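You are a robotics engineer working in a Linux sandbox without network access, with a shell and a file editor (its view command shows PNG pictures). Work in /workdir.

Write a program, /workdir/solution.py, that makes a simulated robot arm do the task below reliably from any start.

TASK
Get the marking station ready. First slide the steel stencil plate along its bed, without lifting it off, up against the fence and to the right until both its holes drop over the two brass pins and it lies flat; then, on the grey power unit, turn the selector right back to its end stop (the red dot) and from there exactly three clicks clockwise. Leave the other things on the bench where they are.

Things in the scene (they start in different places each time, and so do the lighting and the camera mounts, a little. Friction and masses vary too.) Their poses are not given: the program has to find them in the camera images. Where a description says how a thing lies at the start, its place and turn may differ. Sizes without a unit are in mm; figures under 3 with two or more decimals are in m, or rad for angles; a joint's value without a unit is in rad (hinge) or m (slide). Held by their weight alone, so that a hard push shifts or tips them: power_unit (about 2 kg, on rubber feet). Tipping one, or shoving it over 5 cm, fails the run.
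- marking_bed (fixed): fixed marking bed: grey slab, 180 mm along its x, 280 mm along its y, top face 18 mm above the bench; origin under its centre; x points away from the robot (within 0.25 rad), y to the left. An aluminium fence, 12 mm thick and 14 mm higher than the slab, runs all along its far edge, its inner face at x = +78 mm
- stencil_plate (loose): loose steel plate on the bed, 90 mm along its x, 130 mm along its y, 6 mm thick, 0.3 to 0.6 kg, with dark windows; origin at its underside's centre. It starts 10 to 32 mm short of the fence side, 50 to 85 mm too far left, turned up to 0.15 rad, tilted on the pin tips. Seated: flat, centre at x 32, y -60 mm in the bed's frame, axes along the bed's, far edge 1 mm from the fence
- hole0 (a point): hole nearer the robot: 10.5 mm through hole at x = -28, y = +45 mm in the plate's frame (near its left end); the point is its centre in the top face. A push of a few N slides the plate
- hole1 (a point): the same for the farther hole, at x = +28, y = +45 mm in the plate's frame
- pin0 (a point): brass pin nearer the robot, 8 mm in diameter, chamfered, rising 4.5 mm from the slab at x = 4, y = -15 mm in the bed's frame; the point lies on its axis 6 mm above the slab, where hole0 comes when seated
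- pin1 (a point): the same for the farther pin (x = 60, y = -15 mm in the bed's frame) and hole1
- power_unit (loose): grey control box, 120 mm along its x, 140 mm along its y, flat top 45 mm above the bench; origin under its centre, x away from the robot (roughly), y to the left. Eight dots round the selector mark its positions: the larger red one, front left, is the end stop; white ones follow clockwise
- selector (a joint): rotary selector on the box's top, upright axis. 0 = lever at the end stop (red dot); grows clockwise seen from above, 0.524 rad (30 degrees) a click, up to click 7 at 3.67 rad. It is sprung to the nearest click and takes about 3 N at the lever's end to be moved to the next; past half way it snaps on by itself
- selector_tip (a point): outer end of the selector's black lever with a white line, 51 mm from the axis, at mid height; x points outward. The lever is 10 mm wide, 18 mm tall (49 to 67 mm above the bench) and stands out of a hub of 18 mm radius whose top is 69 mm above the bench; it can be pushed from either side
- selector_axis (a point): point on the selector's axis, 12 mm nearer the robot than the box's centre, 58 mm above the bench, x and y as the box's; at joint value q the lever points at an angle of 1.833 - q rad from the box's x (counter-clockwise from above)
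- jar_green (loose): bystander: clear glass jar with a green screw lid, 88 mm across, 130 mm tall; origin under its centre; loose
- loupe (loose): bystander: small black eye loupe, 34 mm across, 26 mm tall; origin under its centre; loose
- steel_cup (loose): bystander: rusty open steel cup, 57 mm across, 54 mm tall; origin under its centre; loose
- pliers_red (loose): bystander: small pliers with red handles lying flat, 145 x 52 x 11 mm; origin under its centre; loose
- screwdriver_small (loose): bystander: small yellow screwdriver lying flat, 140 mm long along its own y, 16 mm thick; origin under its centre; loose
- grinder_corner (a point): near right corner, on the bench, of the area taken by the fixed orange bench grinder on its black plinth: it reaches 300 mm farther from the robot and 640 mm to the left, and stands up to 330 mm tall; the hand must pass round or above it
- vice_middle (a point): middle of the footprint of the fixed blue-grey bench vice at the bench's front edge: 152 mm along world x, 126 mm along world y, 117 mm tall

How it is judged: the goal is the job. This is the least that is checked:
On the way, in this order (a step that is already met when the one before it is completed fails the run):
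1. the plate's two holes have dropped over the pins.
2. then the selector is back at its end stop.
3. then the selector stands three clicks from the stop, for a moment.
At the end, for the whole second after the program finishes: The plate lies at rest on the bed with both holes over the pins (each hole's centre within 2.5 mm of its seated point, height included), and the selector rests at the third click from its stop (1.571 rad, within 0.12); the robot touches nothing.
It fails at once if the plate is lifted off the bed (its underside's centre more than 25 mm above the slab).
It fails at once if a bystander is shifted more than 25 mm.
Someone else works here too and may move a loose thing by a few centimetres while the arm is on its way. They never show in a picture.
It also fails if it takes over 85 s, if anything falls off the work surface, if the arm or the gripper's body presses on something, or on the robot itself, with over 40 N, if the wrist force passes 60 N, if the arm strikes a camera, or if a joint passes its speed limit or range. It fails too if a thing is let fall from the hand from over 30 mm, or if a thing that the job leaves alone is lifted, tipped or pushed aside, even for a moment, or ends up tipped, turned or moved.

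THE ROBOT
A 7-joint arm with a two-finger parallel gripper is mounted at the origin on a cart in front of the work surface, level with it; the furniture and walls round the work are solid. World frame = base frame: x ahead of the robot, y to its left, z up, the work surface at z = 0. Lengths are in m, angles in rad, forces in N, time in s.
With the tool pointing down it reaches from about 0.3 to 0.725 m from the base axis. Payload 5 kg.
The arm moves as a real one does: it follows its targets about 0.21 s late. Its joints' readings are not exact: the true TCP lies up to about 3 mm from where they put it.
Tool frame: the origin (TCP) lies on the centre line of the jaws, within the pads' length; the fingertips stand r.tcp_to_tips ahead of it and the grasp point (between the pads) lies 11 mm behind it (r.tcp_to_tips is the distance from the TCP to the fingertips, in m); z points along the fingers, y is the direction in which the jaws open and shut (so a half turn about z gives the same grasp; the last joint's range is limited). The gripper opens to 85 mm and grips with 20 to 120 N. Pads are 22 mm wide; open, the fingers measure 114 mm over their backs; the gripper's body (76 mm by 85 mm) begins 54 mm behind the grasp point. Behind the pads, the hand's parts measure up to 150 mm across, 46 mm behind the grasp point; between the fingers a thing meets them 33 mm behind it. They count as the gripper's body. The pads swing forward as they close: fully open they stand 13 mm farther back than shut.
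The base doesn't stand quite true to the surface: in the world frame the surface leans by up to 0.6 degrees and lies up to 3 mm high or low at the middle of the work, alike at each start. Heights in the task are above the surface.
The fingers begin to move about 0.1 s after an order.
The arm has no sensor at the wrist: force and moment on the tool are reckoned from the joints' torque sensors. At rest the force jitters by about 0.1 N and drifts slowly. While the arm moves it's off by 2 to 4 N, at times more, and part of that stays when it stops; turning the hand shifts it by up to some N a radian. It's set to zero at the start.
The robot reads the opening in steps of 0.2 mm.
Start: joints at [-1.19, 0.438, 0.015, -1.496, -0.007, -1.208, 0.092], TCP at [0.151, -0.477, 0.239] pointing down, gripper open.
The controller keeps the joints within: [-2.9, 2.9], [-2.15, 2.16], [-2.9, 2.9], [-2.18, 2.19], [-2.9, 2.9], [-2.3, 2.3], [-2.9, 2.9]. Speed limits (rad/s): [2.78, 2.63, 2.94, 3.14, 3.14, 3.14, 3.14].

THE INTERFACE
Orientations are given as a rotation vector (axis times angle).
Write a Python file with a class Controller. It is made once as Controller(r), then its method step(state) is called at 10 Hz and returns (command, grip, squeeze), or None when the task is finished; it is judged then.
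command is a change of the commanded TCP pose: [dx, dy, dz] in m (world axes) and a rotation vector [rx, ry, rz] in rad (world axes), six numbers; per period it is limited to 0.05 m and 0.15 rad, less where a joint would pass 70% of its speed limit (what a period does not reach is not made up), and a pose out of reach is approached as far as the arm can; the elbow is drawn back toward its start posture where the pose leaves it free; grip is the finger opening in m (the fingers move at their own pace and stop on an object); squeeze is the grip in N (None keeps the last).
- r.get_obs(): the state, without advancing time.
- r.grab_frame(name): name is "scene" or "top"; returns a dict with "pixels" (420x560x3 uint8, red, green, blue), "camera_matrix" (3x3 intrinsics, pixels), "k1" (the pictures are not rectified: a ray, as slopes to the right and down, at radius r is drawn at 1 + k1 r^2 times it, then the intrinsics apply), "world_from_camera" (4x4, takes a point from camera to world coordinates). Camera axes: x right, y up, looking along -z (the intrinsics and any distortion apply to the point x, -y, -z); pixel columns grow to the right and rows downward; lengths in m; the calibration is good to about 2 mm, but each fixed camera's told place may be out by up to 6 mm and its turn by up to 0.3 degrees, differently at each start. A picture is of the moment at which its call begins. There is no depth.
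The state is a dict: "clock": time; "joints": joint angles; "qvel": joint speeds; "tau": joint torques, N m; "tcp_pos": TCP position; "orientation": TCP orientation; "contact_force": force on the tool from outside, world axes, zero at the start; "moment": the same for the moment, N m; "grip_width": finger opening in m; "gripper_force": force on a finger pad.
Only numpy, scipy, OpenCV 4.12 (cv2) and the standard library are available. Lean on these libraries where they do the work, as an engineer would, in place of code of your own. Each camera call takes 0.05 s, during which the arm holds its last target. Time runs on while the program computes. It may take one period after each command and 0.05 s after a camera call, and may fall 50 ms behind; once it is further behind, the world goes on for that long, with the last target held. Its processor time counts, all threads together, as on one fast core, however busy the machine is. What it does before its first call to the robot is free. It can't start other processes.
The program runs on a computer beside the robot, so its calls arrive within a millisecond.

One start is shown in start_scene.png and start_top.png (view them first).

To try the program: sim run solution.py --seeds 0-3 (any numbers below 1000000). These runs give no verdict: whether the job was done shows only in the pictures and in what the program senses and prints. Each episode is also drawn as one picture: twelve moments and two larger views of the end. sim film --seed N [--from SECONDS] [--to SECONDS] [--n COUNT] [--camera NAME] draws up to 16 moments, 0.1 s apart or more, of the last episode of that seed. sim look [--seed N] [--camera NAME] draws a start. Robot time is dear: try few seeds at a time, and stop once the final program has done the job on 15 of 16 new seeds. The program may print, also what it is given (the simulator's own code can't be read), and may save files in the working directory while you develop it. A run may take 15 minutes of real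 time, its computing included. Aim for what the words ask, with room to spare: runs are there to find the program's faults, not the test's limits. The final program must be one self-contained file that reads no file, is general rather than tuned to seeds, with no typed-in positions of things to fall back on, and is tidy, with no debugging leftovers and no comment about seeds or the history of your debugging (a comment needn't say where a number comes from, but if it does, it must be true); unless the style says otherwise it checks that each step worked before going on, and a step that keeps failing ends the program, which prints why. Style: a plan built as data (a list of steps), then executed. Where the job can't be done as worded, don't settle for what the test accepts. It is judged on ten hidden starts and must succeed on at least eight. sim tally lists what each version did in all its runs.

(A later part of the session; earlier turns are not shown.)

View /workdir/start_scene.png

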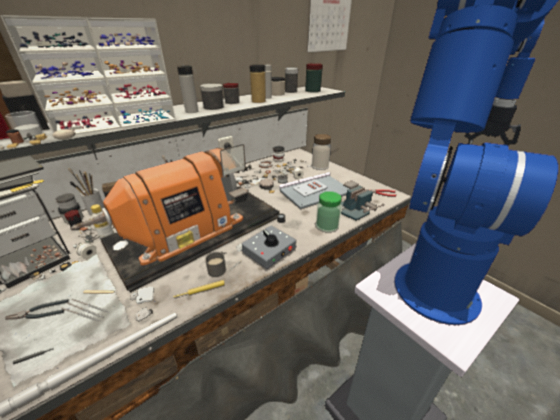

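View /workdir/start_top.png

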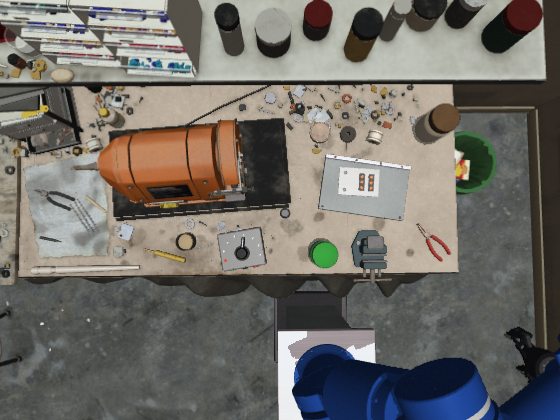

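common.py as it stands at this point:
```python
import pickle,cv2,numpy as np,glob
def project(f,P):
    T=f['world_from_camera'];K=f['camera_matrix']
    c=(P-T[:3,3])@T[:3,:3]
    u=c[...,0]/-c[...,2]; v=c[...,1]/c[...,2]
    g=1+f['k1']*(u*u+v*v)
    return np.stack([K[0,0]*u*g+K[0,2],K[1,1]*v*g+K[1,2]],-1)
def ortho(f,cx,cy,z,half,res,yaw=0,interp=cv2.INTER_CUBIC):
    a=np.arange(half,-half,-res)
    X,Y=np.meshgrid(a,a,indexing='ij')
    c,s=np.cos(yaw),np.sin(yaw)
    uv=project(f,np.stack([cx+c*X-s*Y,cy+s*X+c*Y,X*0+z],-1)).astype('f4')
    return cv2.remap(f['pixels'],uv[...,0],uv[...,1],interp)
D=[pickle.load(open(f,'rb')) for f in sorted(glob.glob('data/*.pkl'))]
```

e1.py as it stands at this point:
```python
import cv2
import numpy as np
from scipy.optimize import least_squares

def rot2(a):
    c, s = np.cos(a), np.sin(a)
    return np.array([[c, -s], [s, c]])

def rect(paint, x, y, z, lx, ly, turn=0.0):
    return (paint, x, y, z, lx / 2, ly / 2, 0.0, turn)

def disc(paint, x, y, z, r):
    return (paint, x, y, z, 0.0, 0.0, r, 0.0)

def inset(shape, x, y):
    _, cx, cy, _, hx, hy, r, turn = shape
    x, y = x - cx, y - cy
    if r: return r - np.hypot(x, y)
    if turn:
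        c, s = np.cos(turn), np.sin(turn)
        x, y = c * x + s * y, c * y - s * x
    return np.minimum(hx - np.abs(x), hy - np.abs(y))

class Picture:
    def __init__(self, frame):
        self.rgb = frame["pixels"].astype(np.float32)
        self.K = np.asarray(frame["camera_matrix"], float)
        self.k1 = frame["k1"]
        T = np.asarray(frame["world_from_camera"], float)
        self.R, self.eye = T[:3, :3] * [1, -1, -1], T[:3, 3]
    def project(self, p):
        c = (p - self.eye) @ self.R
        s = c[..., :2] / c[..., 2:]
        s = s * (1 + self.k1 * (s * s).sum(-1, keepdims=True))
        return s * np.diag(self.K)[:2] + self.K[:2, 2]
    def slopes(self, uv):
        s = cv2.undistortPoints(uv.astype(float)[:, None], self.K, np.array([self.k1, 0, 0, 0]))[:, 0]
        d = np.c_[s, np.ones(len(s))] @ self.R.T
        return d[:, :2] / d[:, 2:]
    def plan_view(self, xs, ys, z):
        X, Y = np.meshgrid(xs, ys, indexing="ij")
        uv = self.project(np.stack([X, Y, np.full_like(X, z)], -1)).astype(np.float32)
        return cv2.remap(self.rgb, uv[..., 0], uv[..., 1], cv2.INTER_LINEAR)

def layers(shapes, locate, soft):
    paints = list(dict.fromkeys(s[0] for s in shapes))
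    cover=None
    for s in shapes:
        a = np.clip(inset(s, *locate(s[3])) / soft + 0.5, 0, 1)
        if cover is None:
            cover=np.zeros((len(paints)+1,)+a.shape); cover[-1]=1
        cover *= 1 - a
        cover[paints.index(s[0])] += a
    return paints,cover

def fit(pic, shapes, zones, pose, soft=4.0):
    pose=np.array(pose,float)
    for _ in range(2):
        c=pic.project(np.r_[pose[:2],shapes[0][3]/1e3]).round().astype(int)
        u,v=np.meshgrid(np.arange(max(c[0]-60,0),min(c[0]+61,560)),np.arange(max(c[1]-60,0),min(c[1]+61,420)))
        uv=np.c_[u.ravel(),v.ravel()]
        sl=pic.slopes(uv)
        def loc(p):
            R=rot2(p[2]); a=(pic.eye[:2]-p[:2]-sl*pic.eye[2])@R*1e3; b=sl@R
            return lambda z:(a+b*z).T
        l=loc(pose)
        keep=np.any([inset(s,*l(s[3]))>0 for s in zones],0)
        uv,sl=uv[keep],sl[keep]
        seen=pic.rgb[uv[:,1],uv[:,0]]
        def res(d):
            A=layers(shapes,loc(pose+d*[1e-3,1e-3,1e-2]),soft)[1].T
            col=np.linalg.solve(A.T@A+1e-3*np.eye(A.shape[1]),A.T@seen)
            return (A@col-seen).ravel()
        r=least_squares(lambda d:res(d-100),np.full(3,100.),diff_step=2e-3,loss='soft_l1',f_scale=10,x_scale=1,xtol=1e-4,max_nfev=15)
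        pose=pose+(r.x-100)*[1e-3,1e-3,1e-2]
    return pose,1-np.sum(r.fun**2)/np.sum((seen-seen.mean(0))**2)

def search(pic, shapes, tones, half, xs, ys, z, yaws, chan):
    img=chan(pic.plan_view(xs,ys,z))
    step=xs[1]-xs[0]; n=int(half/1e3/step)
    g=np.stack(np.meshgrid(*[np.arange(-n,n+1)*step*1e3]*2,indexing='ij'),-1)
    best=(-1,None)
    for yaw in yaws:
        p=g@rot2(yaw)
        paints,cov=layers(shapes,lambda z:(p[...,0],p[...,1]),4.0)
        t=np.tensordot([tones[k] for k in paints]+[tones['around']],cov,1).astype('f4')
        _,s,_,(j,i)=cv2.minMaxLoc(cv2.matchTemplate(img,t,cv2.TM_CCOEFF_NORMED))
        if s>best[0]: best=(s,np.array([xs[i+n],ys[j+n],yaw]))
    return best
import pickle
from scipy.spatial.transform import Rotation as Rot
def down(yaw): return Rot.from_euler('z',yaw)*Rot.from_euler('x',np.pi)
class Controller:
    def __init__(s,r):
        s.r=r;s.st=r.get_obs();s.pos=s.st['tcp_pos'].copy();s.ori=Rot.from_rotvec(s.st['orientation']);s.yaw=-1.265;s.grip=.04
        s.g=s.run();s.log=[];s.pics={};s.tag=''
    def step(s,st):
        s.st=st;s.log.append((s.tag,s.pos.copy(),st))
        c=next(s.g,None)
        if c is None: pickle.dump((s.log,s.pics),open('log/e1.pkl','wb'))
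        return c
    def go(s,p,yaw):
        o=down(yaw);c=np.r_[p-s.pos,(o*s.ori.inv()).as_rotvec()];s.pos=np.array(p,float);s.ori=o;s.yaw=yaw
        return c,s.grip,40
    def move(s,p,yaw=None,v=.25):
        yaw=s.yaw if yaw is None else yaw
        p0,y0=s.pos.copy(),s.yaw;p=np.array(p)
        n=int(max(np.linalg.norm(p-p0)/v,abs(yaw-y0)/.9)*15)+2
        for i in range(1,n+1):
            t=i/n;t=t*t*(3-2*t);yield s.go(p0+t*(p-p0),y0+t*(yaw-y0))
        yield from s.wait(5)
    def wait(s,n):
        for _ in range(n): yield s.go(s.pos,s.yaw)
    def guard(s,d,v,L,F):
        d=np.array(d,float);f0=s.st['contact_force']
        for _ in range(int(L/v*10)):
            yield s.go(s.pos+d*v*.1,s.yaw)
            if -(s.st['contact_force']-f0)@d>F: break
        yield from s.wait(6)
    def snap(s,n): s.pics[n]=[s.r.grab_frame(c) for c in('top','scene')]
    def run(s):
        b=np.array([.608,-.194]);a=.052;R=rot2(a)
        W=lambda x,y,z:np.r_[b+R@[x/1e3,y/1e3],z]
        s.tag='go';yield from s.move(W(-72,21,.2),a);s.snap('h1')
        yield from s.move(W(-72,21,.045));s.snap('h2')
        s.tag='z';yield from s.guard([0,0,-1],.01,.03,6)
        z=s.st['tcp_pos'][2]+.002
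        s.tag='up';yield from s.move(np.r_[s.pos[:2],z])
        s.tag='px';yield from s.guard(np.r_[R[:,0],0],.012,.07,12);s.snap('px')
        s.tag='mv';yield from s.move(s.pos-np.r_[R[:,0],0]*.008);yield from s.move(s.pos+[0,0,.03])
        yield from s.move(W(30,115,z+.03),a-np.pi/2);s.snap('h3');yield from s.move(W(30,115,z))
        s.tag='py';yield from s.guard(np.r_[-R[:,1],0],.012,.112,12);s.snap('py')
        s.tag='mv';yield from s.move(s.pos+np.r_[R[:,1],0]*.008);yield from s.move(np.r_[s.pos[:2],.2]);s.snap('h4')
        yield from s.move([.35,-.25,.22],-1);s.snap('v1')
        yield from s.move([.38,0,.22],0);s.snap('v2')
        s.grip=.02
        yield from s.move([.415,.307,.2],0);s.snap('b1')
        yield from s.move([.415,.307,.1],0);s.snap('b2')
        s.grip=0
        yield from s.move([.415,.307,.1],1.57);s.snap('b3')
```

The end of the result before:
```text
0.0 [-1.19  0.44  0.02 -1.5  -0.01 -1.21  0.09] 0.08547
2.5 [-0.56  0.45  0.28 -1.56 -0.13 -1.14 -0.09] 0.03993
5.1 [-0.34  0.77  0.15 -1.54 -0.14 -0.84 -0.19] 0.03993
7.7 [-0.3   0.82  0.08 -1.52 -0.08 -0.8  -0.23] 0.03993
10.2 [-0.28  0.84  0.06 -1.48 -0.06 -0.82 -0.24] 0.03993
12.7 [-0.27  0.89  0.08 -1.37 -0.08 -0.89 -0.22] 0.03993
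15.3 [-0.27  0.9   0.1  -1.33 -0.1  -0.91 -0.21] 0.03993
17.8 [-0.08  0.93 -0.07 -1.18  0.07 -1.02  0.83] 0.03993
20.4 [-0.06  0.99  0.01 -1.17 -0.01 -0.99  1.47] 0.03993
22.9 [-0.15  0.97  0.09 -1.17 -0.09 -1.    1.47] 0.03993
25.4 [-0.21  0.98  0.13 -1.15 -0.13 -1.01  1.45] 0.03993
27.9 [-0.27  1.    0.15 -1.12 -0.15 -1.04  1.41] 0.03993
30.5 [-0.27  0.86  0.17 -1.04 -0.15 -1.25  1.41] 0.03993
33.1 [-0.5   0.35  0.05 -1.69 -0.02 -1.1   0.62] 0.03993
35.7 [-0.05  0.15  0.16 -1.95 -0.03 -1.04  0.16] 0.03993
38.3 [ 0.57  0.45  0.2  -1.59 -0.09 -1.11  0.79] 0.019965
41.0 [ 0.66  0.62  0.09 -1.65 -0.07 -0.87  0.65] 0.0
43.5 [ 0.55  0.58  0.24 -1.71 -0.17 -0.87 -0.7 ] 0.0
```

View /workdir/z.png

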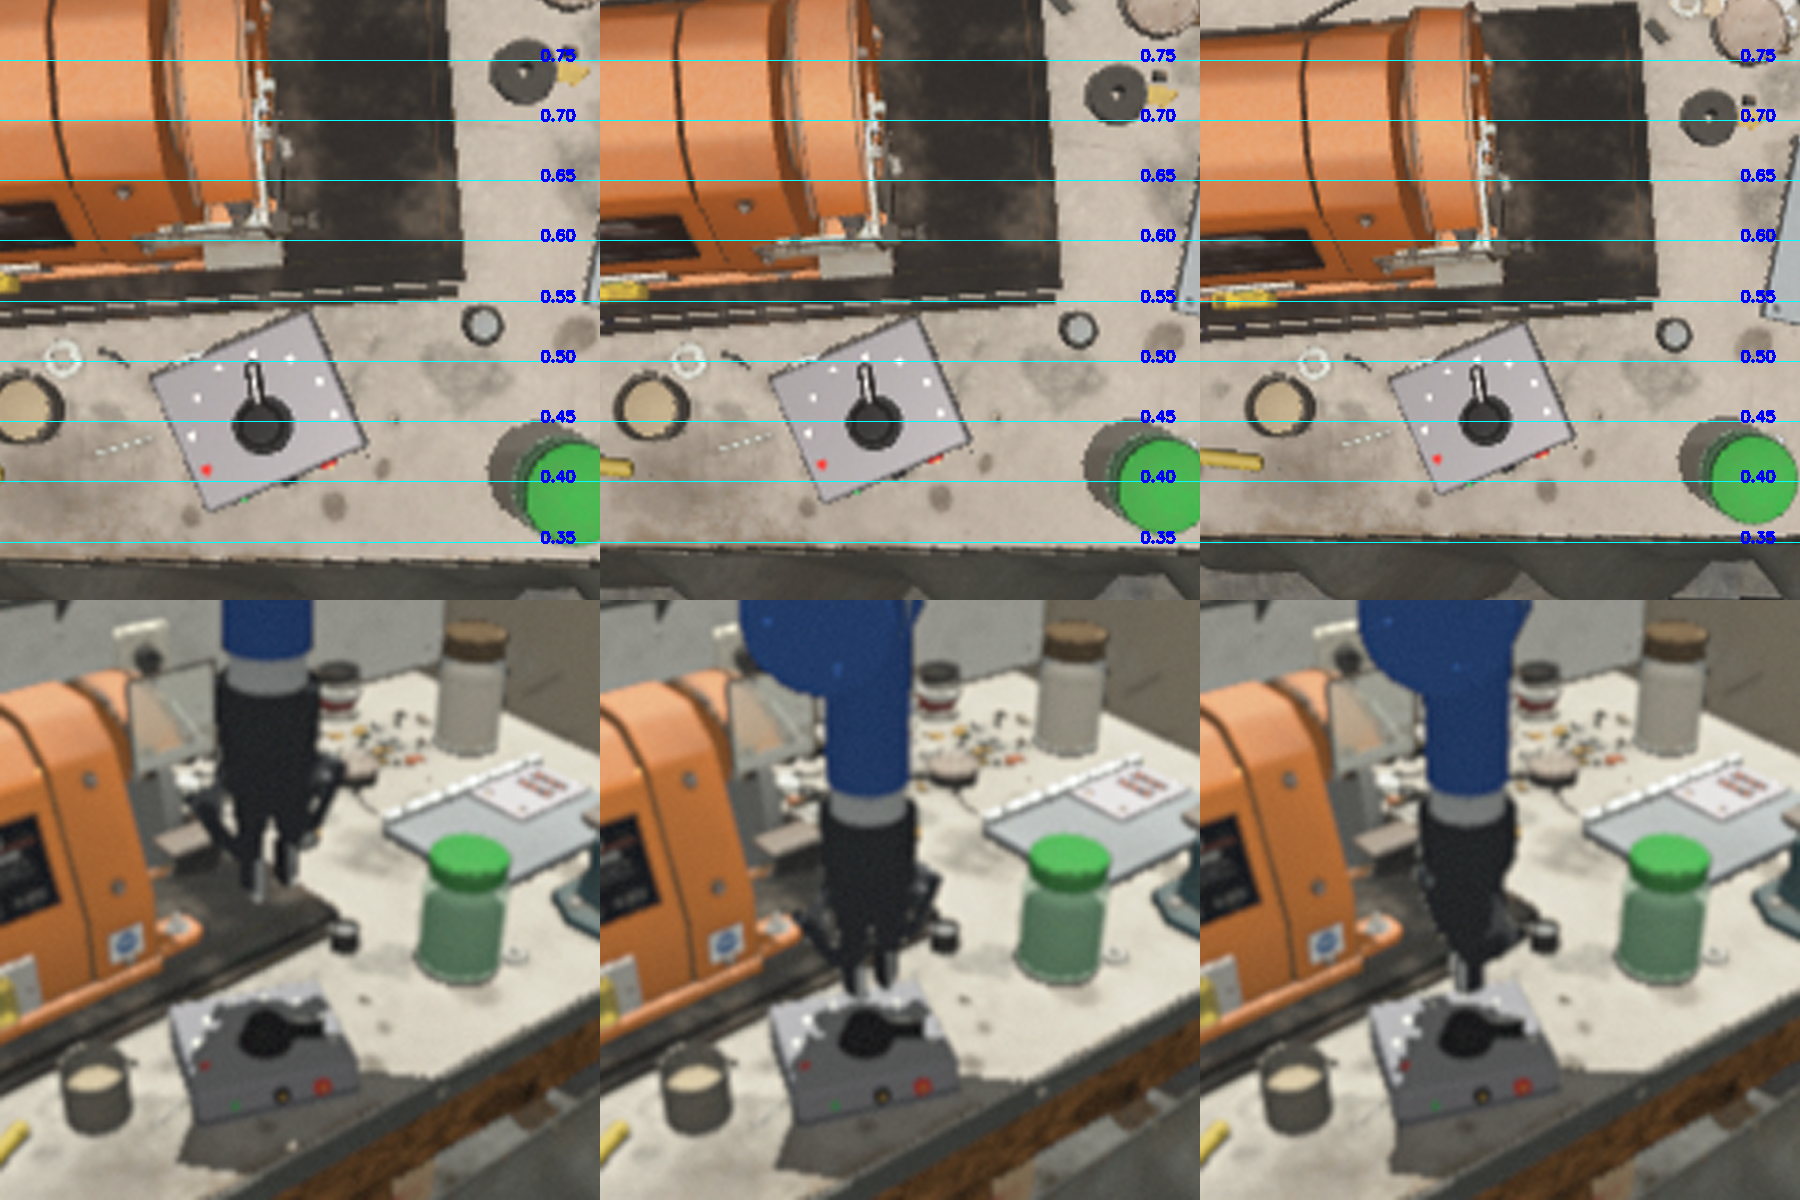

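```bash
cd /workdir; cat > solution.py <<'E'
"""Seat the stencil plate on its pins, then set the power unit's selector to click three.

The top camera finds the things by fitting painted models to its picture. The plate is
pushed with the sides of the two fingertips until the fence, then the pins, stop it; those
two contacts also give the offset between camera and arm. The selector's lever is turned
lying loosely between the fingers. PLAN, near the end, lists the steps.

Lengths are in m, except in the models and in names ending in _MM.
"""
from collections import Counter, namedtuple

import cv2
import numpy as np
from scipy.optimize import least_squares
from scipy.spatial.transform import Rotation

MM = 1e-3
PERIOD = 0.1
GIVE_UP_TIME = 80.0
TRIES = 3

# Bed and plate, in the bed's frame.
SLAB_TOP = 0.018
FENCE_X = 0.078
PLATE_HALF = np.array([0.045, 0.065])
SEAT = np.array([0.032, -0.060])
HOLES = np.array([[-0.028, 0.045], [0.028, 0.045]])
PIN_PLAY = 0.001
SEATED_WITHIN = 0.0022

# Selector, in the power unit's frame with the origin on the selector's axis.
STOP_ANGLE = 1.833
CLICK = np.pi / 6
CLICKS = range(8)
WANTED_CLICK = 3
UNIT_TOP = 0.045
HUB_TOP = 0.069
DOT_RADIUS = 0.058
LEVER_WIDTH = 0.010

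JAR_RADIUS = 0.044
JAR_TOP = 0.130

# Hand and arm.
PAD_HALF = 0.011
HAND_FOOTPRINT = np.array([[0.038, 0.043], [0.020, 0.070]])  # half sizes: body, linkage
WRIST_RANGE = 2.7
TRAVEL_Z = 0.19
VIEW_XY = np.array([0.33, -0.17])  # drawn back, so that the top camera sees the work
CAMERA_ERROR = 0.013
KNOCK_FORCE = 25.0
JAR_MARGIN = 0.012

# Pushing the plate.
PUSH_OPENING = 0.044
PUSH_TIP_RETREAT = 0.0025  # the tips stand this much farther back than when shut
PUSH_CLEARANCE = 0.0018
PUSH_FORCE = 9.0

# Turning the lever.
FORK_OPENING = 0.028
FORK_RADIUS = 0.039
FORK_TIP_Z = 0.056
STOP_FORCE = 6.0


class Failure(Exception):
    """A step did not work; the message says why."""


def require(condition, why):
    if not condition:
        raise Failure(why)


def rot2(angle):
    c, s = np.cos(angle), np.sin(angle)
    return np.array([[c, -s], [s, c]])


def heading(angle):
    return np.array([np.cos(angle), np.sin(angle)])


def to_world(pose, xy):
    """A point, or rows of points, from the frame at pose (x, y, yaw) to the world."""
    return pose[:2] + np.asarray(xy) @ rot2(pose[2]).T


def to_local(pose, xy):
    return (np.asarray(xy) - pose[:2]) @ rot2(pose[2])


# ---------------------------------------------------------------------------- models
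# A model is a list of level shapes (in mm), drawn in order; shapes of one paint share a colour.

Shape = namedtuple("Shape", "paint x y z length width radius turn")


def rect(paint, x, y, z, length, width, turn=0.0):
    return Shape(paint, x, y, z, length, width, 0.0, turn)


def disc(paint, x, y, z, radius):
    return Shape(paint, x, y, z, 0.0, 0.0, radius, 0.0)


def lever_angle(click):
    return STOP_ANGLE - click * CLICK


PLATE_STUDS = [disc("stud", x, y, 24, 5) for x in (-18, 0, 18) for y in (-12, -42)]
PLATE = ([rect("side", 0, 0, 18, 90, 130), rect("steel", 0, 0, 24, 90, 130)]
         + [disc("hole", x, y, 24, 5.25) for x, y in HOLES / MM]
         + [rect("window", 0, y, 24, 56, 18) for y in (-12, -42)] + PLATE_STUDS)
PLATE_ZONES = [rect(None, 0, 0, 24, 88, 140)]

BED = ([rect("side", 0, 0, 0, 180, 280), rect("slab", 0, 0, 18, 180, 280),
        rect("side", 84, 0, 18, 12, 280), rect("fence", 84, 0, 32, 12, 280)]
       + [disc("screw", -80, y, 18, 4) for y in (-128, 128)]
       + [disc("screw", 84, y, 32, 3.5) for y in (-110, -40, 40, 110)])
BED_ZONES = ([rect(None, 86, 0, 32, 22, 296), rect(None, -84, 0, 18, 28, 296)]
             + [rect(None, 0, y, 18, 190, 18) for y in (-140, 140)])

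UNIT_HUB = [disc("black", 0, 0, 46, 24), disc("black", 0, 0, 69, 18)]
UNIT_ZONES = [rect(None, 12, 0, 45, 130, 150)]


def unit_model(click):
    angle = lever_angle(click)
    x, y = heading(angle)
    dots = [disc("white" if k else "red", *DOT_RADIUS / MM * heading(lever_angle(k)), 45,
                 3 if k else 4.5) for k in CLICKS]
    return ([rect("side", 12, 0, 4, 120, 140), rect("box", 12, 0, 45, 120, 140)] + dots + UNIT_HUB
            + [rect("black", 30 * x, 30 * y, z, 42, 10, angle) for z in (49, 67)]
            + [rect("line", 34 * x, 34 * y, 67, 30, 3, angle), disc("cap", 0, 0, 69, 14)])


def inset(shape, points):
    """How far the points (mm, last axis x and y) lie inside the shape."""
    p = points - (shape.x, shape.y)
    if shape.radius:
        return shape.radius - np.hypot(p[..., 0], p[..., 1])
    p = np.abs(p @ rot2(shape.turn) if shape.turn else p)
    return np.minimum(shape.length / 2 - p[..., 0], shape.width / 2 - p[..., 1])


def coverage(model, points_at):
    """Share of each pixel taken by each paint; points_at(z) places the pixels at a height."""
    blur_mm = 4.0
    points = {z: points_at(z) for z in {shape.z for shape in model}}
    ground = np.ones(points[model[0].z].shape[:-1])
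    shares = {"ground": ground, **{shape.paint: 0 * ground for shape in model}}
    stack = np.array(list(shares.values()))
    for shape in model:
        cover = np.clip(inset(shape, points[shape.z]) / blur_mm + 0.5, 0, 1)
        stack *= 1 - cover
        stack[list(shares).index(shape.paint)] += cover
    return list(shares), stack


# ---------------------------------------------------------------------------- vision

GRID = 0.003
BENCH_XS = np.arange(0.27, 0.85, GRID)
BENCH_YS = np.arange(-0.55, 0.60, GRID)


class Picture:
    """A camera frame with its geometry."""

    def __init__(self, frame):
        self.rgb = frame["pixels"].astype(np.float32)
        self.intrinsics = np.asarray(frame["camera_matrix"], float)
        self.k1 = frame["k1"]
        mount = np.asarray(frame["world_from_camera"], float)
        self.axes, self.eye = mount[:3, :3] * [1, -1, -1], mount[:3, 3]

    def project(self, xy, z):
        xy = np.asarray(xy)
        ray = (np.concatenate([xy, np.full_like(xy[..., :1], z)], -1) - self.eye) @ self.axes
        slope = ray[..., :2] / ray[..., 2:]
        slope = slope * (1 + self.k1 * (slope ** 2).sum(-1, keepdims=True))
        return slope * np.diag(self.intrinsics)[:2] + self.intrinsics[:2, 2]

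    def ray_slopes(self, pixels):
        """World x and y gained per unit of height along the rays of rows of pixels."""
        slope = cv2.undistortPoints(pixels.astype(float)[:, None], self.intrinsics,
                                    np.array([self.k1, 0, 0, 0]))[:, 0]
        ray = np.c_[slope, np.ones(len(slope))] @ self.axes.T
        return ray[:, :2] / ray[:, 2:]

    def sample(self, xy, z):
        """Colours at a two-dimensional array of points at height z."""
        pixels = self.project(xy, z).astype(np.float32)
        return cv2.remap(self.rgb, pixels, None, cv2.INTER_LINEAR, borderMode=cv2.BORDER_REPLICATE)

    def plan_view(self, xs, ys, z):
        return self.sample(np.stack(np.meshgrid(xs, ys, indexing="ij"), -1), z)

    def window(self, xy, z, reach):
        """Pixel coordinates and colours of the square round a point's image."""
        u, v = self.project(xy, z).round().astype(int)
        height, width = self.rgb.shape[:2]
        us, vs = np.meshgrid(np.clip(np.arange(u - reach, u + reach + 1), 0, width - 1),
                             np.clip(np.arange(v - reach, v + reach + 1), 0, height - 1))
        return np.stack([us, vs], -1), self.rgb[vs, us]


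def excess(rgb, channel, over):
    """How much one colour channel outweighs another; shadows change this little."""
    a, b = rgb[..., channel], rgb[..., over]
    return (a - b) / (a + b + 20)


def fine_detail(image):
    """Features up to about four pixels wide, without broad light and shade."""
    level = np.log(image + 10)
    kernel = np.ones((7, 7))
    return (cv2.morphologyEx(level, cv2.MORPH_TOPHAT, kernel)
            - cv2.morphologyEx(level, cv2.MORPH_BLACKHAT, kernel))


def template(model, tones, half_mm, yaw):
    """The model in plan view, each paint in its given tone (0 if none is given)."""
    axes = [np.arange(-n, n + 1) * GRID / MM for n in (np.array(half_mm) * MM / GRID).astype(int)]
    points = np.stack(np.meshgrid(*axes, indexing="ij"), -1) @ rot2(yaw)
    paints, shares = coverage(model, lambda z: points)
    return np.tensordot([tones.get(p, 0) for p in paints], shares, 1).astype(np.float32)


def match(view, patch):
    """Correlation of the patch centred on each pixel of the view; 0 where it does not fit in."""
    rows, columns = np.array(patch.shape) // 2
    return np.pad(cv2.matchTemplate(view, patch, cv2.TM_CCOEFF_NORMED), [[rows], [columns]])


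def search(view, xs, ys, model, tones, half_mm, yaws):
    """The best correlation of the model with a plan view, and the pose that gives it."""
    found = []
    for yaw in yaws:
        _, score, _, (j, i) = cv2.minMaxLoc(match(view, template(model, tones, half_mm, yaw)))
        found.append((score, xs[i], ys[j], yaw))
    score, *pose = max(found)
    return score, np.array(pose)


class Patch:
    """The pixels within the zones of a roughly located thing, to be compared with its model."""

    def __init__(self, picture, zones, pose):
        reach = max(np.hypot(abs(s.x) + s.length / 2, abs(s.y) + s.width / 2) for s in zones)
        pixels, rgb = picture.window(pose[:2], zones[0].z * MM, int(reach * MM / GRID) + 2)
        self.eye, self.size = picture.eye, rgb.shape[:2]
        self.slopes = picture.ray_slopes(pixels.reshape(-1, 2))
        points_at = self.placer(pose)
        self.used = np.any([inset(s, points_at(s.z)) > 0 for s in zones], 0)
        self.slopes = self.slopes[self.used]
        self.raw = self.rgb = rgb.reshape(-1, 3)[self.used]

    def placer(self, pose):
        floor = to_local(pose, self.eye[:2] - self.slopes * self.eye[2]) / MM
        slopes = self.slopes @ rot2(pose[2])
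        return lambda z: floor + slopes * z

    def render(self, model, pose):
        """The model at the pose, with the paint colours that suit the pixels best."""
        shares = coverage(model, self.placer(pose))[1]
        colours = np.linalg.solve(shares @ shares.T + 1e-3 * np.eye(len(shares)), shares @ self.rgb)
        return shares.T @ colours

    def remove_shadows(self, model, pose):
        """Divide out the broad differences in brightness between pixels and model."""
        for _ in range(3):
            gain = np.ones(self.used.shape, np.float32)
            gain[self.used] = (self.raw.sum(1) + 10) / (self.render(model, pose).clip(0).sum(1) + 10)
            gain = cv2.medianBlur(gain.reshape(self.size), 5).ravel()[self.used]
            self.rgb = self.raw / gain.clip(0.3, 2.0)[:, None]

    def misfit(self, model, pose):
        """Mean colour error, as a share of the error of a blank model."""
        return (np.abs(self.render(model, pose) - self.rgb).mean()
                / np.abs(self.rgb - self.rgb.mean(0)).mean())


def refine(picture, model, zones, pose):
    """Fit the model's pose to a fraction of a pixel; returns the pose and its misfit."""
    scale = np.array([MM, MM, 0.01])
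    steps = 0.2 * np.eye(3)
    for _ in range(2):
        patch = Patch(picture, zones, pose)
        patch.remove_shadows(model, pose)

        def errors(x):
            return (patch.render(model, pose + x * scale) - patch.rgb).ravel()

        def jacobian(x):
            here = errors(x)
            return np.stack([(errors(x + step) - here) / 0.2 for step in steps], 1)

        fit = least_squares(errors, np.zeros(3), jacobian, loss="soft_l1", f_scale=10,
                            ftol=1e-3, max_nfev=10)
        pose = pose + fit.x * scale
    return pose, patch.misfit(model, pose)


def find_plate(picture):
    view = excess(picture.plan_view(BENCH_XS, BENCH_YS, 0.024), 0, 2)
    score, pose = search(view, BENCH_XS, BENCH_YS, [s._replace(y=s.y + 27) for s in PLATE_STUDS],
                         {"stud": 1}, (36, 33), np.arange(-0.7, 0.71, 0.07))
    require(score > 0.6, "the plate is not in sight")
    pose[:2] = to_world(pose, [0, 0.027])
    pose, misfit = refine(picture, PLATE, PLATE_ZONES, pose)
    require(misfit < 0.7, "the plate is not seen clearly")
    return pose


def find_bed(picture, plate):
    xs, ys = plate[0] + np.arange(-0.21, 0.21, GRID), plate[1] + np.arange(-0.26, 0.26, GRID)
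    view = fine_detail(picture.plan_view(xs, ys, 0.028)[..., 2].copy())
    marks = [s for s in BED if s.paint in ("fence", "screw")]
    _, pose = search(view, xs, ys, marks, {"fence": 1, "screw": -1}, (130, 165),
                     np.arange(-0.3, 0.31, 0.02))
    pose, misfit = refine(picture, BED, BED_ZONES, pose)
    require(misfit < 0.9, "the bed is not seen clearly")
    return pose


def find_unit(picture):
    """The pose of the selector's axis and the click at which its lever stands."""
    view = np.log(picture.plan_view(BENCH_XS, BENCH_YS, 0.055)[..., 1] + 10)
    scores = match(view, template(UNIT_HUB, {"ground": 1}, (36, 36), 0))
    peaks = np.argwhere((scores == cv2.dilate(scores, np.ones((9, 9)))) & (scores > 0.6))
    require(len(peaks), "the selector's hub is not in sight")
    hubs = np.c_[BENCH_XS[peaks[:, 0]], BENCH_YS[peaks[:, 1]]]
    yaws = np.arange(-0.9, 0.9, 0.02)
    rings = picture.sample(hubs[:, None] + DOT_RADIUS * heading(STOP_ANGLE + yaws).T, UNIT_TOP)
    redness = cv2.blur(excess(rings, 0, 1) - np.abs(excess(rings, 1, 2)), (5, 1))
    best = np.argmax(redness.max(1).clip(0, 0.2) * scores[tuple(peaks.T)])
    require(redness[best].max() > 0.1, "the selector's red dot is not in sight")
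    pose = np.r_[hubs[best], yaws[redness[best].argmax()]]
    for _ in range(2):
        misfits = []
        for click in CLICKS:
            patch = Patch(picture, UNIT_ZONES, pose)
            patch.remove_shadows(unit_model(click), pose)
            misfits.append(patch.misfit(unit_model(click), pose))
        click = int(np.argmin(misfits))
        pose, misfit = refine(picture, unit_model(click), UNIT_ZONES, pose)
    require(misfit < 0.7, "the power unit is not seen clearly")
    return pose, click


def find_jar(picture):
    """The middle of the jar's lid, or None if it is not in sight."""
    view = picture.plan_view(BENCH_XS, BENCH_YS, JAR_TOP)
    green = np.minimum(excess(view, 1, 0), excess(view, 1, 2))
    score, pose = search(green, BENCH_XS, BENCH_YS, [disc("lid", 0, 0, 0, 40)], {"lid": 1},
                         (51, 51), [0.0])
    return pose[:2] if score > 0.8 else None


def red_dot_pixel(picture, unit):
    """The image of the unit's red dot, or None if it is not where the unit's pose puts it."""
    pixels, rgb = picture.window(to_world(unit, DOT_RADIUS * heading(STOP_ANGLE)), UNIT_TOP, 6)
    redness = excess(rgb, 0, 1) - np.abs(excess(rgb, 1, 2))
    if redness.max() < 0.07:
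        return None
    weights = (redness - redness.max() / 2).clip(0)
    return np.tensordot(weights, pixels, 2) / weights.sum()


# ---------------------------------------------------------------------------- motion

class Arm:
    """Motions of the downward hand, as generators that yield one command a period.

    The target is (x, y, z, yaw, lean about world x, lean about world y).
    """

    def __init__(self, state):
        self.state = state
        self.orientation = Rotation.from_rotvec(state["orientation"])
        tool_x = self.orientation.apply([1, 0, 0])
        self.target = np.r_[state["tcp_pos"], np.arctan2(tool_x[1], tool_x[0]), 0, 0]
        self.opening = PUSH_OPENING

    @property
    def position(self):
        return np.array(self.state["tcp_pos"])

    @property
    def force(self):
        return np.array(self.state["contact_force"])

    def command(self, target):
        orientation = (Rotation.from_rotvec([*target[4:], 0])
                       * Rotation.from_euler("xz", [np.pi, target[3]]))
        change = np.r_[target[:3] - self.target[:3], (orientation * self.orientation.inv()).as_rotvec()]
        self.target, self.orientation = np.array(target), orientation
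        return change, self.opening, 40.0

    def hold(self, seconds):
        for _ in range(round(seconds / PERIOD)):
            yield self.command(self.target)

    def recoil(self, back):
        """Take the target from within an obstacle to where the hand is, plus `back`."""
        yield self.command(np.r_[self.position + back, self.target[3:]])

    def follow(self, path, seconds, limit=KNOCK_FORCE):
        """Run smoothly along path(0..1), stopping at a force over the limit."""
        count = int(seconds / PERIOD) + 2
        for t in np.arange(1, count + 1) / count:
            yield self.command(path(t * t * (3 - 2 * t)))
            force = np.linalg.norm(self.force)
            if force > limit:
                yield from self.recoil(0.003 * self.force / force)
                raise Failure(f"the hand met something unexpected ({force:.0f} N)")

    def move(self, xy=None, z=None, yaw=None, lean=None, speed=0.4, limit=KNOCK_FORCE):
        """Move straight, at the given top speed; what is not given stays as it is."""
        start, goal = self.target.copy(), self.target.copy()
        for index, value in ((slice(0, 2), xy), (2, z), (3, yaw), (slice(4, 6), lean)):
            if value is not None:
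                goal[index] = value
        way = goal - start
        seconds = 1.5 * max(np.linalg.norm(way[:3]) / speed, np.linalg.norm(way[3:]) / 1.3)
        yield from self.follow(lambda t: start + t * way, seconds, limit)

    def settle(self):
        yield from self.hold(0.4)
        error = np.linalg.norm(self.position - self.target[:3])
        if error > 0.012:
            yield from self.recoil(0)
            raise Failure(f"the hand is {error / MM:.0f} mm short of its target")

    def feel(self, direction, legs, threshold):
        """Go along (distance, speed) legs until something pushes back, then ease off.

        Returns the hand's position at the contact, or None if there was none.
        """
        direction = np.asarray(direction) / np.linalg.norm(direction)
        free = self.force
        steps = [speed * PERIOD for distance, speed in legs
                 for _ in range(round(distance / (speed * PERIOD)))]
        for step in steps + [0, 0]:
            yield self.command(self.target + np.r_[step * direction, 0, 0, 0])
            load = self.force - free
            if -load @ direction > threshold or np.linalg.norm(load) > KNOCK_FORCE:
                contact = self.position
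                lead = (self.target[:3] - contact) @ direction
                yield self.command(self.target - np.r_[(lead + 0.002) * direction, 0, 0, 0])
                return contact
        return None

    def rise(self):
        """Go straight up to the travelling height."""
        if self.target[2] < TRAVEL_Z:
            yield from self.move(z=TRAVEL_Z, speed=0.3, limit=2 * KNOCK_FORCE)


# ---------------------------------------------------------------------------- the job

class Job:
    """What is known of the scene, and the steps. A step raises Failure if it did not work."""

    def __init__(self, robot, arm):
        self.robot, self.arm = robot, arm
        self.bed = self.plate = self.unit = self.jar = None  # as the top camera sees them
        self.click = self.red_dot = None
        self.offset = np.zeros(2)  # arm coordinates minus camera coordinates
        self.lean = np.zeros(2)

    def picture(self, camera):
        return Picture(self.robot.grab_frame(camera))

    def in_arm_frame(self, pose):
        return pose + np.r_[self.offset, 0]

    def look_from_above(self):
        yield from self.arm.rise()
        if np.linalg.norm(self.arm.target[:2] - VIEW_XY) > MM:
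            yaw = np.clip(self.arm.target[3], -0.8, 0.8)
            yield from self.arm.move(VIEW_XY, TRAVEL_Z, yaw, lean=0)
        yield from self.arm.hold(0.2)
        picture = self.picture("top")
        jar = find_jar(picture)
        if jar is not None:
            self.jar = jar
        return picture

    def jar_clearance(self, xy, yaw):
        """The gap, in plan, between the jar and the hand at this place."""
        if self.jar is None:
            return np.inf
        jar = np.abs(to_local(np.r_[xy, yaw], self.jar + self.offset))
        return np.linalg.norm((jar - HAND_FOOTPRINT).clip(0), axis=1).min() - JAR_RADIUS

    # The plate

    def seat_error(self):
        holes = to_local(self.bed, to_world(self.plate, HOLES))
        return np.linalg.norm(holes - (SEAT + HOLES), axis=1).max()

    def plate_seated(self):
        return self.seat_error() < SEATED_WITHIN

    def plate_on_bed(self):
        return to_local(self.bed, self.plate[:2])

    def locate_plate(self):
        picture = yield from self.look_from_above()
        self.plate = find_plate(picture)
        if self.bed is None:
            bed = find_bed(picture, self.plate)
            require(np.all(np.abs(to_local(bed, self.plate[:2])) < [0.06, 0.11]),
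                    "the plate is not seen on the bed")
            self.bed = bed

    def land_on_slab(self, spot, turn):
        """Feel for the slab at a spot in the bed's frame, and stand the tips just above it."""
        arm = self.arm
        arm.opening = PUSH_OPENING
        slab_z = SLAB_TOP + self.robot.tcp_to_tips - PUSH_TIP_RETREAT
        yield from arm.move(to_world(self.in_arm_frame(self.bed), spot), yaw=self.bed[2] + turn)
        yield from arm.move(z=slab_z + 0.020, speed=0.25)
        yield from arm.settle()
        contact = yield from arm.feel([0, 0, -1], [(0.012, 0.010), (0.018, 0.005)], 5.0)
        require(contact is not None, "the fingers did not find the slab")
        require(contact[2] < slab_z + 0.006, "the fingers came down on something above the slab")
        yield from arm.move(z=contact[2] + PUSH_CLEARANCE, limit=2 * KNOCK_FORCE)
        yield from arm.hold(0.4)

    def push_to_stop(self, direction, axis, end):
        """Push in a direction of the bed's frame until the plate stops, then draw back.

        The hand should then be at `end` along that frame's `axis`. Returns by how much
        it is not, or None if the plate met no stop.
        """
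        arm, bed = self.arm, self.in_arm_frame(self.bed)
        distance = abs(end - to_local(bed, arm.target[:2])[axis])
        direction = rot2(bed[2]) @ direction
        legs = [(distance - CAMERA_ERROR, 0.020), (2 * CAMERA_ERROR + 0.002, 0.008)]
        contact = yield from arm.feel([*direction, 0], legs, PUSH_FORCE)
        yield from arm.move(arm.target[:2] - 0.008 * direction, speed=0.04, limit=2 * KNOCK_FORCE)
        yield from arm.move(z=arm.target[2] + 0.030, speed=0.15)
        if contact is None:
            return None
        miss = to_local(bed, contact[:2])[axis] - end
        if abs(miss) < CAMERA_ERROR:
            self.offset += miss * rot2(bed[2])[:, axis]
        return miss

    def push_to_fence(self):
        # Far behind the plate, in case it has been moved; nearer only to keep clear of the jar.
        x, y = self.plate_on_bed()
        nearest = x - PLATE_HALF[0] - PAD_HALF - CAMERA_ERROR - 0.004
        spots = [(sx, y + dy) for sx in (min(-0.082, nearest), nearest) for dy in (0, -0.02)]
        bed = self.in_arm_frame(self.bed)
        spot = max(spots, key=lambda s: min(self.jar_clearance(to_world(bed, s), bed[2]), JAR_MARGIN))
        yield from self.land_on_slab(spot, 0.0)
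        miss = yield from self.push_to_stop([1, 0], 0, FENCE_X - 2 * PLATE_HALF[0] - PAD_HALF)
        require(miss is not None, "the plate did not come up against the fence")
        require(miss > -CAMERA_ERROR, f"the plate stuck {-miss / MM:.0f} mm short of the fence")

    def slide_onto_pins(self):
        # The farther finger leads a little and the path slants: both keep the plate at the fence.
        lead, slant = 0.015, 0.07
        start_y = min(self.plate_on_bed()[1] + PLATE_HALF[1] + PAD_HALF + 0.050, 0.132)
        end_y = SEAT[1] + PLATE_HALF[1] + PAD_HALF - PIN_PLAY
        yield from self.land_on_slab([SEAT[0] - slant * (start_y - end_y), start_y], -np.pi / 2 - lead)
        miss = yield from self.push_to_stop([slant, -1], 1, end_y)
        require(miss is not None, "the pins did not catch the plate")
        require(miss < CAMERA_ERROR, f"the plate stuck {miss / MM:.0f} mm short of the pins")

    def check_plate(self):
        self.plate = find_plate((yield from self.look_from_above()))
        require(self.plate_seated(), f"a hole is {self.seat_error() / MM:.1f} mm off its pin")

    # The selector

    def locate_selector(self):
        picture = yield from self.look_from_above()
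        side_view = self.picture("scene")
        self.unit, self.click = find_unit(picture)
        self.red_dot = red_dot_pixel(side_view, self.unit)
        self.lean = self.lean_from_jar()

    def lean_from_jar(self):
        """The lean, if any, that keeps the hand's wide parts off the jar all round the dial."""
        places = [self.fork_target(lever_angle(click), side)
                  for click in np.arange(0, max(self.click, WANTED_CLICK) + 0.1, 0.5) for side in (-1, 1)]
        lack = JAR_MARGIN - min(self.jar_clearance(p[:2], p[3]) for p in places)
        if lack <= 0:
            return np.zeros(2)
        away = self.unit[:2] - self.jar
        return min(lack / 0.06, 0.25) * rot2(np.pi / 2) @ away / np.linalg.norm(away)

    def fork_target(self, angle, side):
        """The hand's target with the lever at this angle of the unit's frame.

        With side +1 a pad lies against the lever to turn it counter-clockwise, with -1
        to turn it clockwise; with 0 the lever is midway between the pads.
        """
        unit = self.in_arm_frame(self.unit)
        play = (FORK_OPENING - LEVER_WIDTH) / 2
        xy = to_world(unit, rot2(angle) @ [FORK_RADIUS, side * play])
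        bearing = np.arctan2(xy[1], xy[0])
        yaw = np.clip(unit[2] + angle, bearing - WRIST_RANGE, bearing + WRIST_RANGE)
        return np.r_[xy, FORK_TIP_Z + self.robot.tcp_to_tips, yaw, self.lean]

    def shift_fork(self, angle, side):
        target = self.fork_target(angle, side)
        yield from self.arm.move(target[:2], yaw=target[3], speed=0.04)

    def sweep_lever(self, start, end, side):
        yield from self.shift_fork(start, side)
        yield from self.arm.follow(lambda t: self.fork_target(start + t * (end - start), side),
                                   0.5 + 1.5 * abs(end - start), limit=14.0)
        yield from self.arm.hold(0.4)

    def straddle_lever(self):
        arm = self.arm
        arm.opening = FORK_OPENING
        target = self.fork_target(lever_angle(self.click), 0)
        hover_z = HUB_TOP + self.robot.tcp_to_tips + 0.012
        yield from arm.move(target[:2], yaw=target[3], lean=self.lean)
        yield from arm.move(z=hover_z, speed=0.2)
        yield from arm.settle()
        if self.red_dot is not None:
            dot = red_dot_pixel(self.picture("scene"), self.unit)
            require(dot is not None and np.linalg.norm(dot - self.red_dot) < 1.3,
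                    "the power unit has been moved")
        contact = yield from arm.feel([0, 0, -1], [(hover_z - target[2], 0.010)], 6.0)
        require(contact is None, "the fingers came down on the selector")

    def turn_to_stop(self):
        near_stop = STOP_ANGLE - 0.12
        yield from self.sweep_lever(min(lever_angle(self.click), near_stop), near_stop, 1)
        onward = heading(self.unit[2] + STOP_ANGLE + np.pi / 2)
        contact = yield from self.arm.feel([*onward, 0], [(0.016, 0.005)], STOP_FORCE)
        require(contact is not None, "the selector's end stop was not felt")

    def turn_three_clicks(self):
        yield from self.sweep_lever(STOP_ANGLE, lever_angle(WANTED_CLICK), -1)
        yield from self.shift_fork(lever_angle(WANTED_CLICK), 0)
        yield from self.arm.settle()

    def check_station(self):
        picture = yield from self.look_from_above()
        self.unit, self.click = find_unit(picture)
        require(self.click == WANTED_CLICK, f"the selector stands at click {self.click}")
        self.plate = find_plate(picture)
        require(self.plate_seated(), "the plate has left its pins")


# A step is passed over if `skip_if` holds; after a failure the plan resumes at `retry_from`.
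Step = namedtuple("Step", "name action retry_from skip_if", defaults=[None])

PLAN = [
    Step("locate the plate", Job.locate_plate, "locate the plate"),
    Step("push the plate to the fence", Job.push_to_fence, "locate the plate", Job.plate_seated),
    Step("slide the plate onto the pins", Job.slide_onto_pins, "locate the plate", Job.plate_seated),
    Step("check the plate", Job.check_plate, "locate the plate"),
    Step("locate the selector", Job.locate_selector, "locate the selector"),
    Step("straddle the lever", Job.straddle_lever, "locate the selector"),
    Step("turn back to the end stop", Job.turn_to_stop, "locate the selector"),
    Step("turn three clicks clockwise", Job.turn_three_clicks, "locate the selector"),
    Step("check the station", Job.check_station, "locate the plate"),
]


class Controller:
    def __init__(self, r):
        cv2.setNumThreads(1)
        self.arm = Arm(r.get_obs())
        self.job = Job(r, self.arm)
        self.commands = self.execute(PLAN)

    def step(self, state):
        self.arm.state = state
        return next(self.commands, None)

    def execute(self, plan):
        names = [step.name for step in plan]
        failures = Counter()
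        index = 0
        while index < len(plan):
            step = plan[index]
            try:
                if not (step.skip_if and step.skip_if(self.job)):
                    yield from step.action(self.job)
                index += 1
            except Failure as why:
                failures[step.name] += 1
                print(f"Could not {step.name}: {why}.")
                late = self.arm.state["clock"] > GIVE_UP_TIME
                if late or failures[step.name] >= TRIES:
                    print("Giving up:", "no time is left." if late else f"it failed {TRIES} times.")
                    yield from self.arm.rise()
                    return
                index = names.index(step.retry_from)
        print("Done: the plate is seated and the selector stands at click three.")
E
cat > tv.py <<'E'
from common import D,pickle,cv2,np
import solution as S,time,sys
np.set_printoptions(precision=3,suppress=True,linewidth=200)
cv2.setNumThreads(1)
M=[];_r=S.refine
def rf(*a):
    p,m=_r(*a);M.append(round(float(m),2));return p,m
S.refine=rf
rng=np.random.default_rng(0)
def shade(f,cs):
    m=np.zeros((420,560),np.uint8)
    for c in cs:
        c=c+rng.normal(0,22,2);cv2.fillConvexPoly(m,cv2.boxPoints((tuple(c),(rng.uniform(20,60),rng.uniform(40,90)),rng.uniform(0,180))).astype(int),1)
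    g=dict(f);g['pixels']=(f['pixels']*(1-m[...,None]*rng.uniform(.45,.62))).astype('u1');return g
def allf(f):
    pic=S.Picture(f);p=S.find_plate(pic);b=S.find_bed(pic,p);u,k=S.find_unit(pic);return p,b,u,k,S.find_jar(pic)
for d in D:
    M.clear();t=time.process_time();f=d['top'][0];p,b,u,k,j=allf(f)
    print(p,b,u,k,j,M,round(time.process_time()-t,2),S.red_dot_pixel(S.Picture(d['scene'][0]),u))
    pic=S.Picture(f)
    for n in range(int(sys.argv[1])):
        M.clear()
        try:
            P,B,U,K,J=allf(shade(f,[pic.project(b[:2],0),pic.project(u[:2],0)]))
            print('      ',((P-p)*1e3).round(1),((B-b)*1e3).round(1),((U-u)*1e3).round(1),'' if K==k else 'CLICK',M)
        except S.Failure as e: print('   FAIL',e,M)
L,P=pickle.load(open('log/e1.pkl','rb'))
for k in('v1','v2'):
    p,b,u,c,j=allf(P[k][0]);print((S.to_local(b,S.to_world(p,S.HOLES))-S.SEAT-S.HOLES).ravel()*1e3,b,u,c)
for k in('v1','b1','b2','b3'): print(S.red_dot_pixel(S.Picture(P[k][1]),u))
E
OMP_NUM_THREADS=1 python3 tv.py 4
```

```text
[ 0.613 -0.243  0.238] [ 0.61  -0.235  0.097] [0.433 0.276 0.178] 1 [0.393 0.053] [0.13, 0.33, 0.34, 0.34] 0.56 [252.79  251.017]
       [ 0.   0.2 -2.3] [-0.   0.  -0.1] [ 0.  -0.1  0.5]  [0.25, 0.36, 0.36, 0.37]
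       [0. 0. 0.] [ 0.  -0.  -0.3] [0.1 0.2 1.5]  [0.13, 0.42, 0.32, 0.31]
       [ 0.1  0.1 -2.3] [-0.1  0.  -0.6] [ 0.2 -0.   2.9]  [0.25, 0.33, 0.33, 0.33]
       [-0.   0.   1.4] [-0.  -0.  -0.1] [0.  0.  0.7]  [0.25, 0.35, 0.36, 0.36]
[ 0.669 -0.121  0.146] [ 0.655 -0.129  0.237] [0.408 0.181 0.023] 5 [0.429 0.029] [0.17, 0.4, 0.37, 0.37] 0.56 [290.388 240.386]
       [ 0.1 -0.  -2.9] [ 0.2 -0.1  1.5] [ 0.  -0.1  1.1]  [0.25, 0.49, 0.37, 0.37]
       [0.2 0.  1.6] [-0.1  0.2 -0.2] [ 0.1 -0.  -0.2]  [0.34, 0.39, 0.39, 0.4]
       [-0.  -0.  -0.7] [-0.   0.  -0.2] [-0.  -0.   1.1]  [0.18, 0.4, 0.37, 0.37]
       [-0.3  0.2  2.4] [ 0.3 -0.3  1.1] [ 0.2 -0.2  1.3]  [0.28, 0.57, 0.4, 0.4]
[ 0.605 -0.113 -0.051] [ 0.602 -0.13  -0.1  ] [0.419 0.317 0.502] 6 [0.42  0.056] [0.17, 0.51, 0.35, 0.35] 0.47 [249.04  261.427]
       [ 0.1  0.2 -3. ] [-0.2  0.  -0.9] [ 0.2 -0.2  1.7]  [0.26, 0.39, 0.4, 0.4]
       [  0.4   0.2 -10.5] [ 0.1  0.1 -0. ] [-0.1 -0.1  0.1]  [0.36, 0.53, 0.37, 0.36]
       [ 0.  -0.   0.3] [-0.  -0.   0.1] [ 0.2 -0.3  3.3]  [0.18, 0.52, 0.38, 0.38]
       [ 0.  -0.  -1.1] [-0.1 -0.2  0.2] [ 0.  -0.1  1.4]  [0.22, 0.43, 0.36, 0.36]
[ 0.607 -0.173 -0.066] [ 0.608 -0.193  0.052] [ 0.416  0.304 -0.31 ] 7 [0.45 0.05] [0.17, 0.41, 0.35, 0.35] 0.52 [244.392 253.636]
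       [-0.2  0.2  3.5] [0.1 0.1 0. ] [-0.   0.1 -2. ]  [0.32, 0.43, 0.39, 0.39]
       [ 0.2  0.1 -1.6] [-0.1  0.   0.4] [-0.   0.  -1.1]  [0.22, 0.42, 0.37, 0.36]
       [ 0.2  0.1 -1. ] [ 0.   0.1 -1.3] [ 0.  -0.   0.3]  [0.3, 0.42, 0.37, 0.36]
       [ 0.  -0.  -0.8] [-0.1  0.1  0.1] [-0.   0.   0.1]  [0.17, 0.58, 0.36, 0.36]
[ 0.603 -0.118  0.085] [ 0.592 -0.143  0.14 ] [0.427 0.264 0.154] 6 [0.417 0.035] [0.17, 0.5, 0.35, 0.35] 0.54 [261.667 248.267]
       [ 0.1  0.  -2.8] [0.1 0.  0.4] [ 0.   0.  -0.4]  [0.22, 0.52, 0.38, 0.38]
       [ 0.1  0.  -3.7] [-0.1  0.1 -0.2] [ 0.1 -0.1  0. ]  [0.26, 0.48, 0.38, 0.38]
       [0. 0. 0.] [ 0.2 -0.  -1.1] [0.1 0.1 0.9]  [0.17, 0.55, 0.45, 0.36]
       [0. 0. 0.] [-0.  -0.   0.1] [ 0.1 -0.3 -1.5]  [0.17, 0.52, 0.41, 0.41]
[ 0.638 -0.081 -0.112] [ 0.615 -0.093 -0.059] [0.442 0.255 0.299] 1 [0.417 0.035] [0.13, 0.39, 0.33, 0.33] 0.53 [266.542 250.937]
       [ 0.1 -0.4 -2.4] [ 0.  -0.   0.1] [0.  0.  1.3]  [0.2, 0.44, 0.34, 0.34]
       [ 0.3 -0.7 -5.5] [-0.   0.   0.5] [-0.2 -0.1 -3.2]  [0.2, 0.55, 0.34, 0.34]
       [0. 0. 0.] [ 0. -0. -0.] [ 0.1 -0.2  2.3]  [0.13, 0.41, 0.36, 0.35]
       [ 0.1 -0.1 -3. ] [ 0.1 -0.  -0.6] [0. 0. 0.]  [0.26, 0.4, 0.36, 0.36]
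[ 0.607 -0.08  -0.069] [ 0.602 -0.082  0.074] [ 0.418  0.311 -0.346] 1 [0.426 0.017] [0.16, 0.46, 0.36, 0.36] 0.51 [250.31  258.586]
       [0. 0. 0.] [ 0.2 -0.1  1.4] [-0.3 -0.4  3.5]  [0.16, 0.51, 0.37, 0.37]
       [0. 0. 0.] [-0.1 -0.  -0.2] [-0.1 -0.1 -0.4]  [0.16, 0.48, 0.37, 0.37]
       [ 0.1  0.2 -2.6] [ 0.3 -0.1 -0.4] [0.  0.1 0.3]  [0.29, 0.48, 0.37, 0.37]
       [ 0.3 -0.  -1.5] [-0.3  0.3 -0.6] [ 0.  -0.  -0.7]  [0.32, 0.47, 0.42, 0.42]
[ 0.624 -0.144 -0.027] [ 0.622 -0.139 -0.156] [ 0.42   0.362 -0.054] 4 [0.444 0.002] [0.18, 0.37, 0.37, 0.37] 0.5 [229.35  270.491]
       [0. 0. 0.] [0. 0. 0.] [ 0.3 -0.1  0.8]  [0.18, 0.37, 0.36, 0.36]
       [ 0.  -0.  -0.3] [-0.  -0.   0.2] [ 0.2 -0.1 -0.1]  [0.23, 0.42, 0.36, 0.36]
       [-0.  -0.3  2.2] [-0.   0.1 -0.5] [ 0.1 -0.   0. ]  [0.31, 0.43, 0.39, 0.39]
       [-0.1 -0.   1.3] [ 0.4 -0.1  0.3] [-0.  -0.   0.8]  [0.27, 0.39, 0.38, 0.38]
[ 0.633 -0.146 -0.03 ] [ 0.631 -0.157  0.069] [0.434 0.284 0.18 ] 5 [0.408 0.014] [0.13, 0.36, 0.36, 0.36] 0.51 [254.848 254.852]
       [-0.1 -0.   3.4] [-0.2  0.1 -0.3] [-0.3 -0.1  5.1]  [0.17, 0.38, 0.35, 0.36]
       [-0.1 -0.   2.7] [-0.1  0.1 -0.7] [-0.1 -0.   2.8]  [0.17, 0.37, 0.36, 0.36]
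       [-0.1  0.1  4.2] [-0.1  0.1 -0.7] [-0.  -0.1  1.7]  [0.17, 0.37, 0.34, 0.34]
       [-0.2  0.   8.7] [ 0.5 -0.2  1. ] [-0.1 -0.1  4.7]  [0.26, 0.46, 0.38, 0.38]
[ 0.629 -0.08   0.194] [ 0.625 -0.072  0.11 ] [0.412 0.306 0.075] 3 [0.414 0.032] [0.15, 0.42, 0.3, 0.3] 0.48 [248.563 262.848]
       [-0.   0.2 -0.4] [0.4 0.1 0.9] [-0.3 -0.1 -4.9]  [0.24, 0.52, 0.41, 0.33]
       [ 0.   0.  -2.3] [0.1 0.  0.2] [-0.1  0.   0.4]  [0.18, 0.39, 0.32, 0.32]
       [0. 0. 0.] [0.1 0.  0.9] [-0.1 -0.2  3.6]  [0.15, 0.46, 0.33, 0.33]
       [ 0.   0.2 -1. ] [ 0.1  0.  -0.7] [-0.1 -0.1  5.2]  [0.23, 0.52, 0.32, 0.32]
[ 0.618 -0.138 -0.239] [ 0.607 -0.139 -0.201] [0.448 0.278 0.404] 4 [0.399 0.035] [0.18, 0.47, 0.34, 0.34] 0.54 [257.637 246.679]
       [-0.  -0.   0.9] [ 0.5 -0.1  0.8] [ 0.  -0.   0.6]  [0.2, 0.64, 0.35, 0.35]
       [ 0.2 -0.   1.7] [-0.1  0.3 -1. ] [ 0.  -0.1  1.3]  [0.23, 0.42, 0.33, 0.34]
       [ 0.   0.1 -0.4] [ 0.4 -0.2  0.5] [-0.   0.  -0.3]  [0.37, 0.57, 0.36, 0.36]
       [ 0.  -0.  -0.7] [-0.   0.1 -0.7] [ 0.1 -0.1  2.9]  [0.29, 0.48, 0.34, 0.34]
[ 0.64  -0.134 -0.319] [ 0.636 -0.137 -0.223] [0.408 0.262 0.304] 4 [0.414 0.02 ] [0.15, 0.39, 0.42, 0.29] 0.5 [267.191 249.652]
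       [0. 0. 0.] [0. 0. 0.] [-0.1 -0.1  0.4]  [0.15, 0.39, 0.58, 0.47]
       [-0.1 -0.2 -3.1] [ 0.2  0.1 -0.3] [-0.  -0.1  1.7]  [0.18, 0.48, 0.43, 0.33]
       [ 0.2 -0.  -5.5] [-0.1 -0.1  0.1] [-0.  -0.   0.6]  [0.2, 0.42, 0.44, 0.34]
       [ 0.3 -0.1 -6.5] [-0.1 -0.1  0.2] [ 0.1  0.1 -0. ]  [0.48, 0.46, 0.43, 0.3]
[-0.197  0.083 -0.197  0.173] [ 0.608 -0.193  0.052] [ 0.416  0.304 -0.31 ] 7
[-0.2    0.07  -0.2    0.165] [ 0.608 -0.193  0.052] [ 0.416  0.304 -0.31 ] 7
[244.384 253.644]
[244.335 253.643]
[244.351 253.633]
[244.307 253.622]
```

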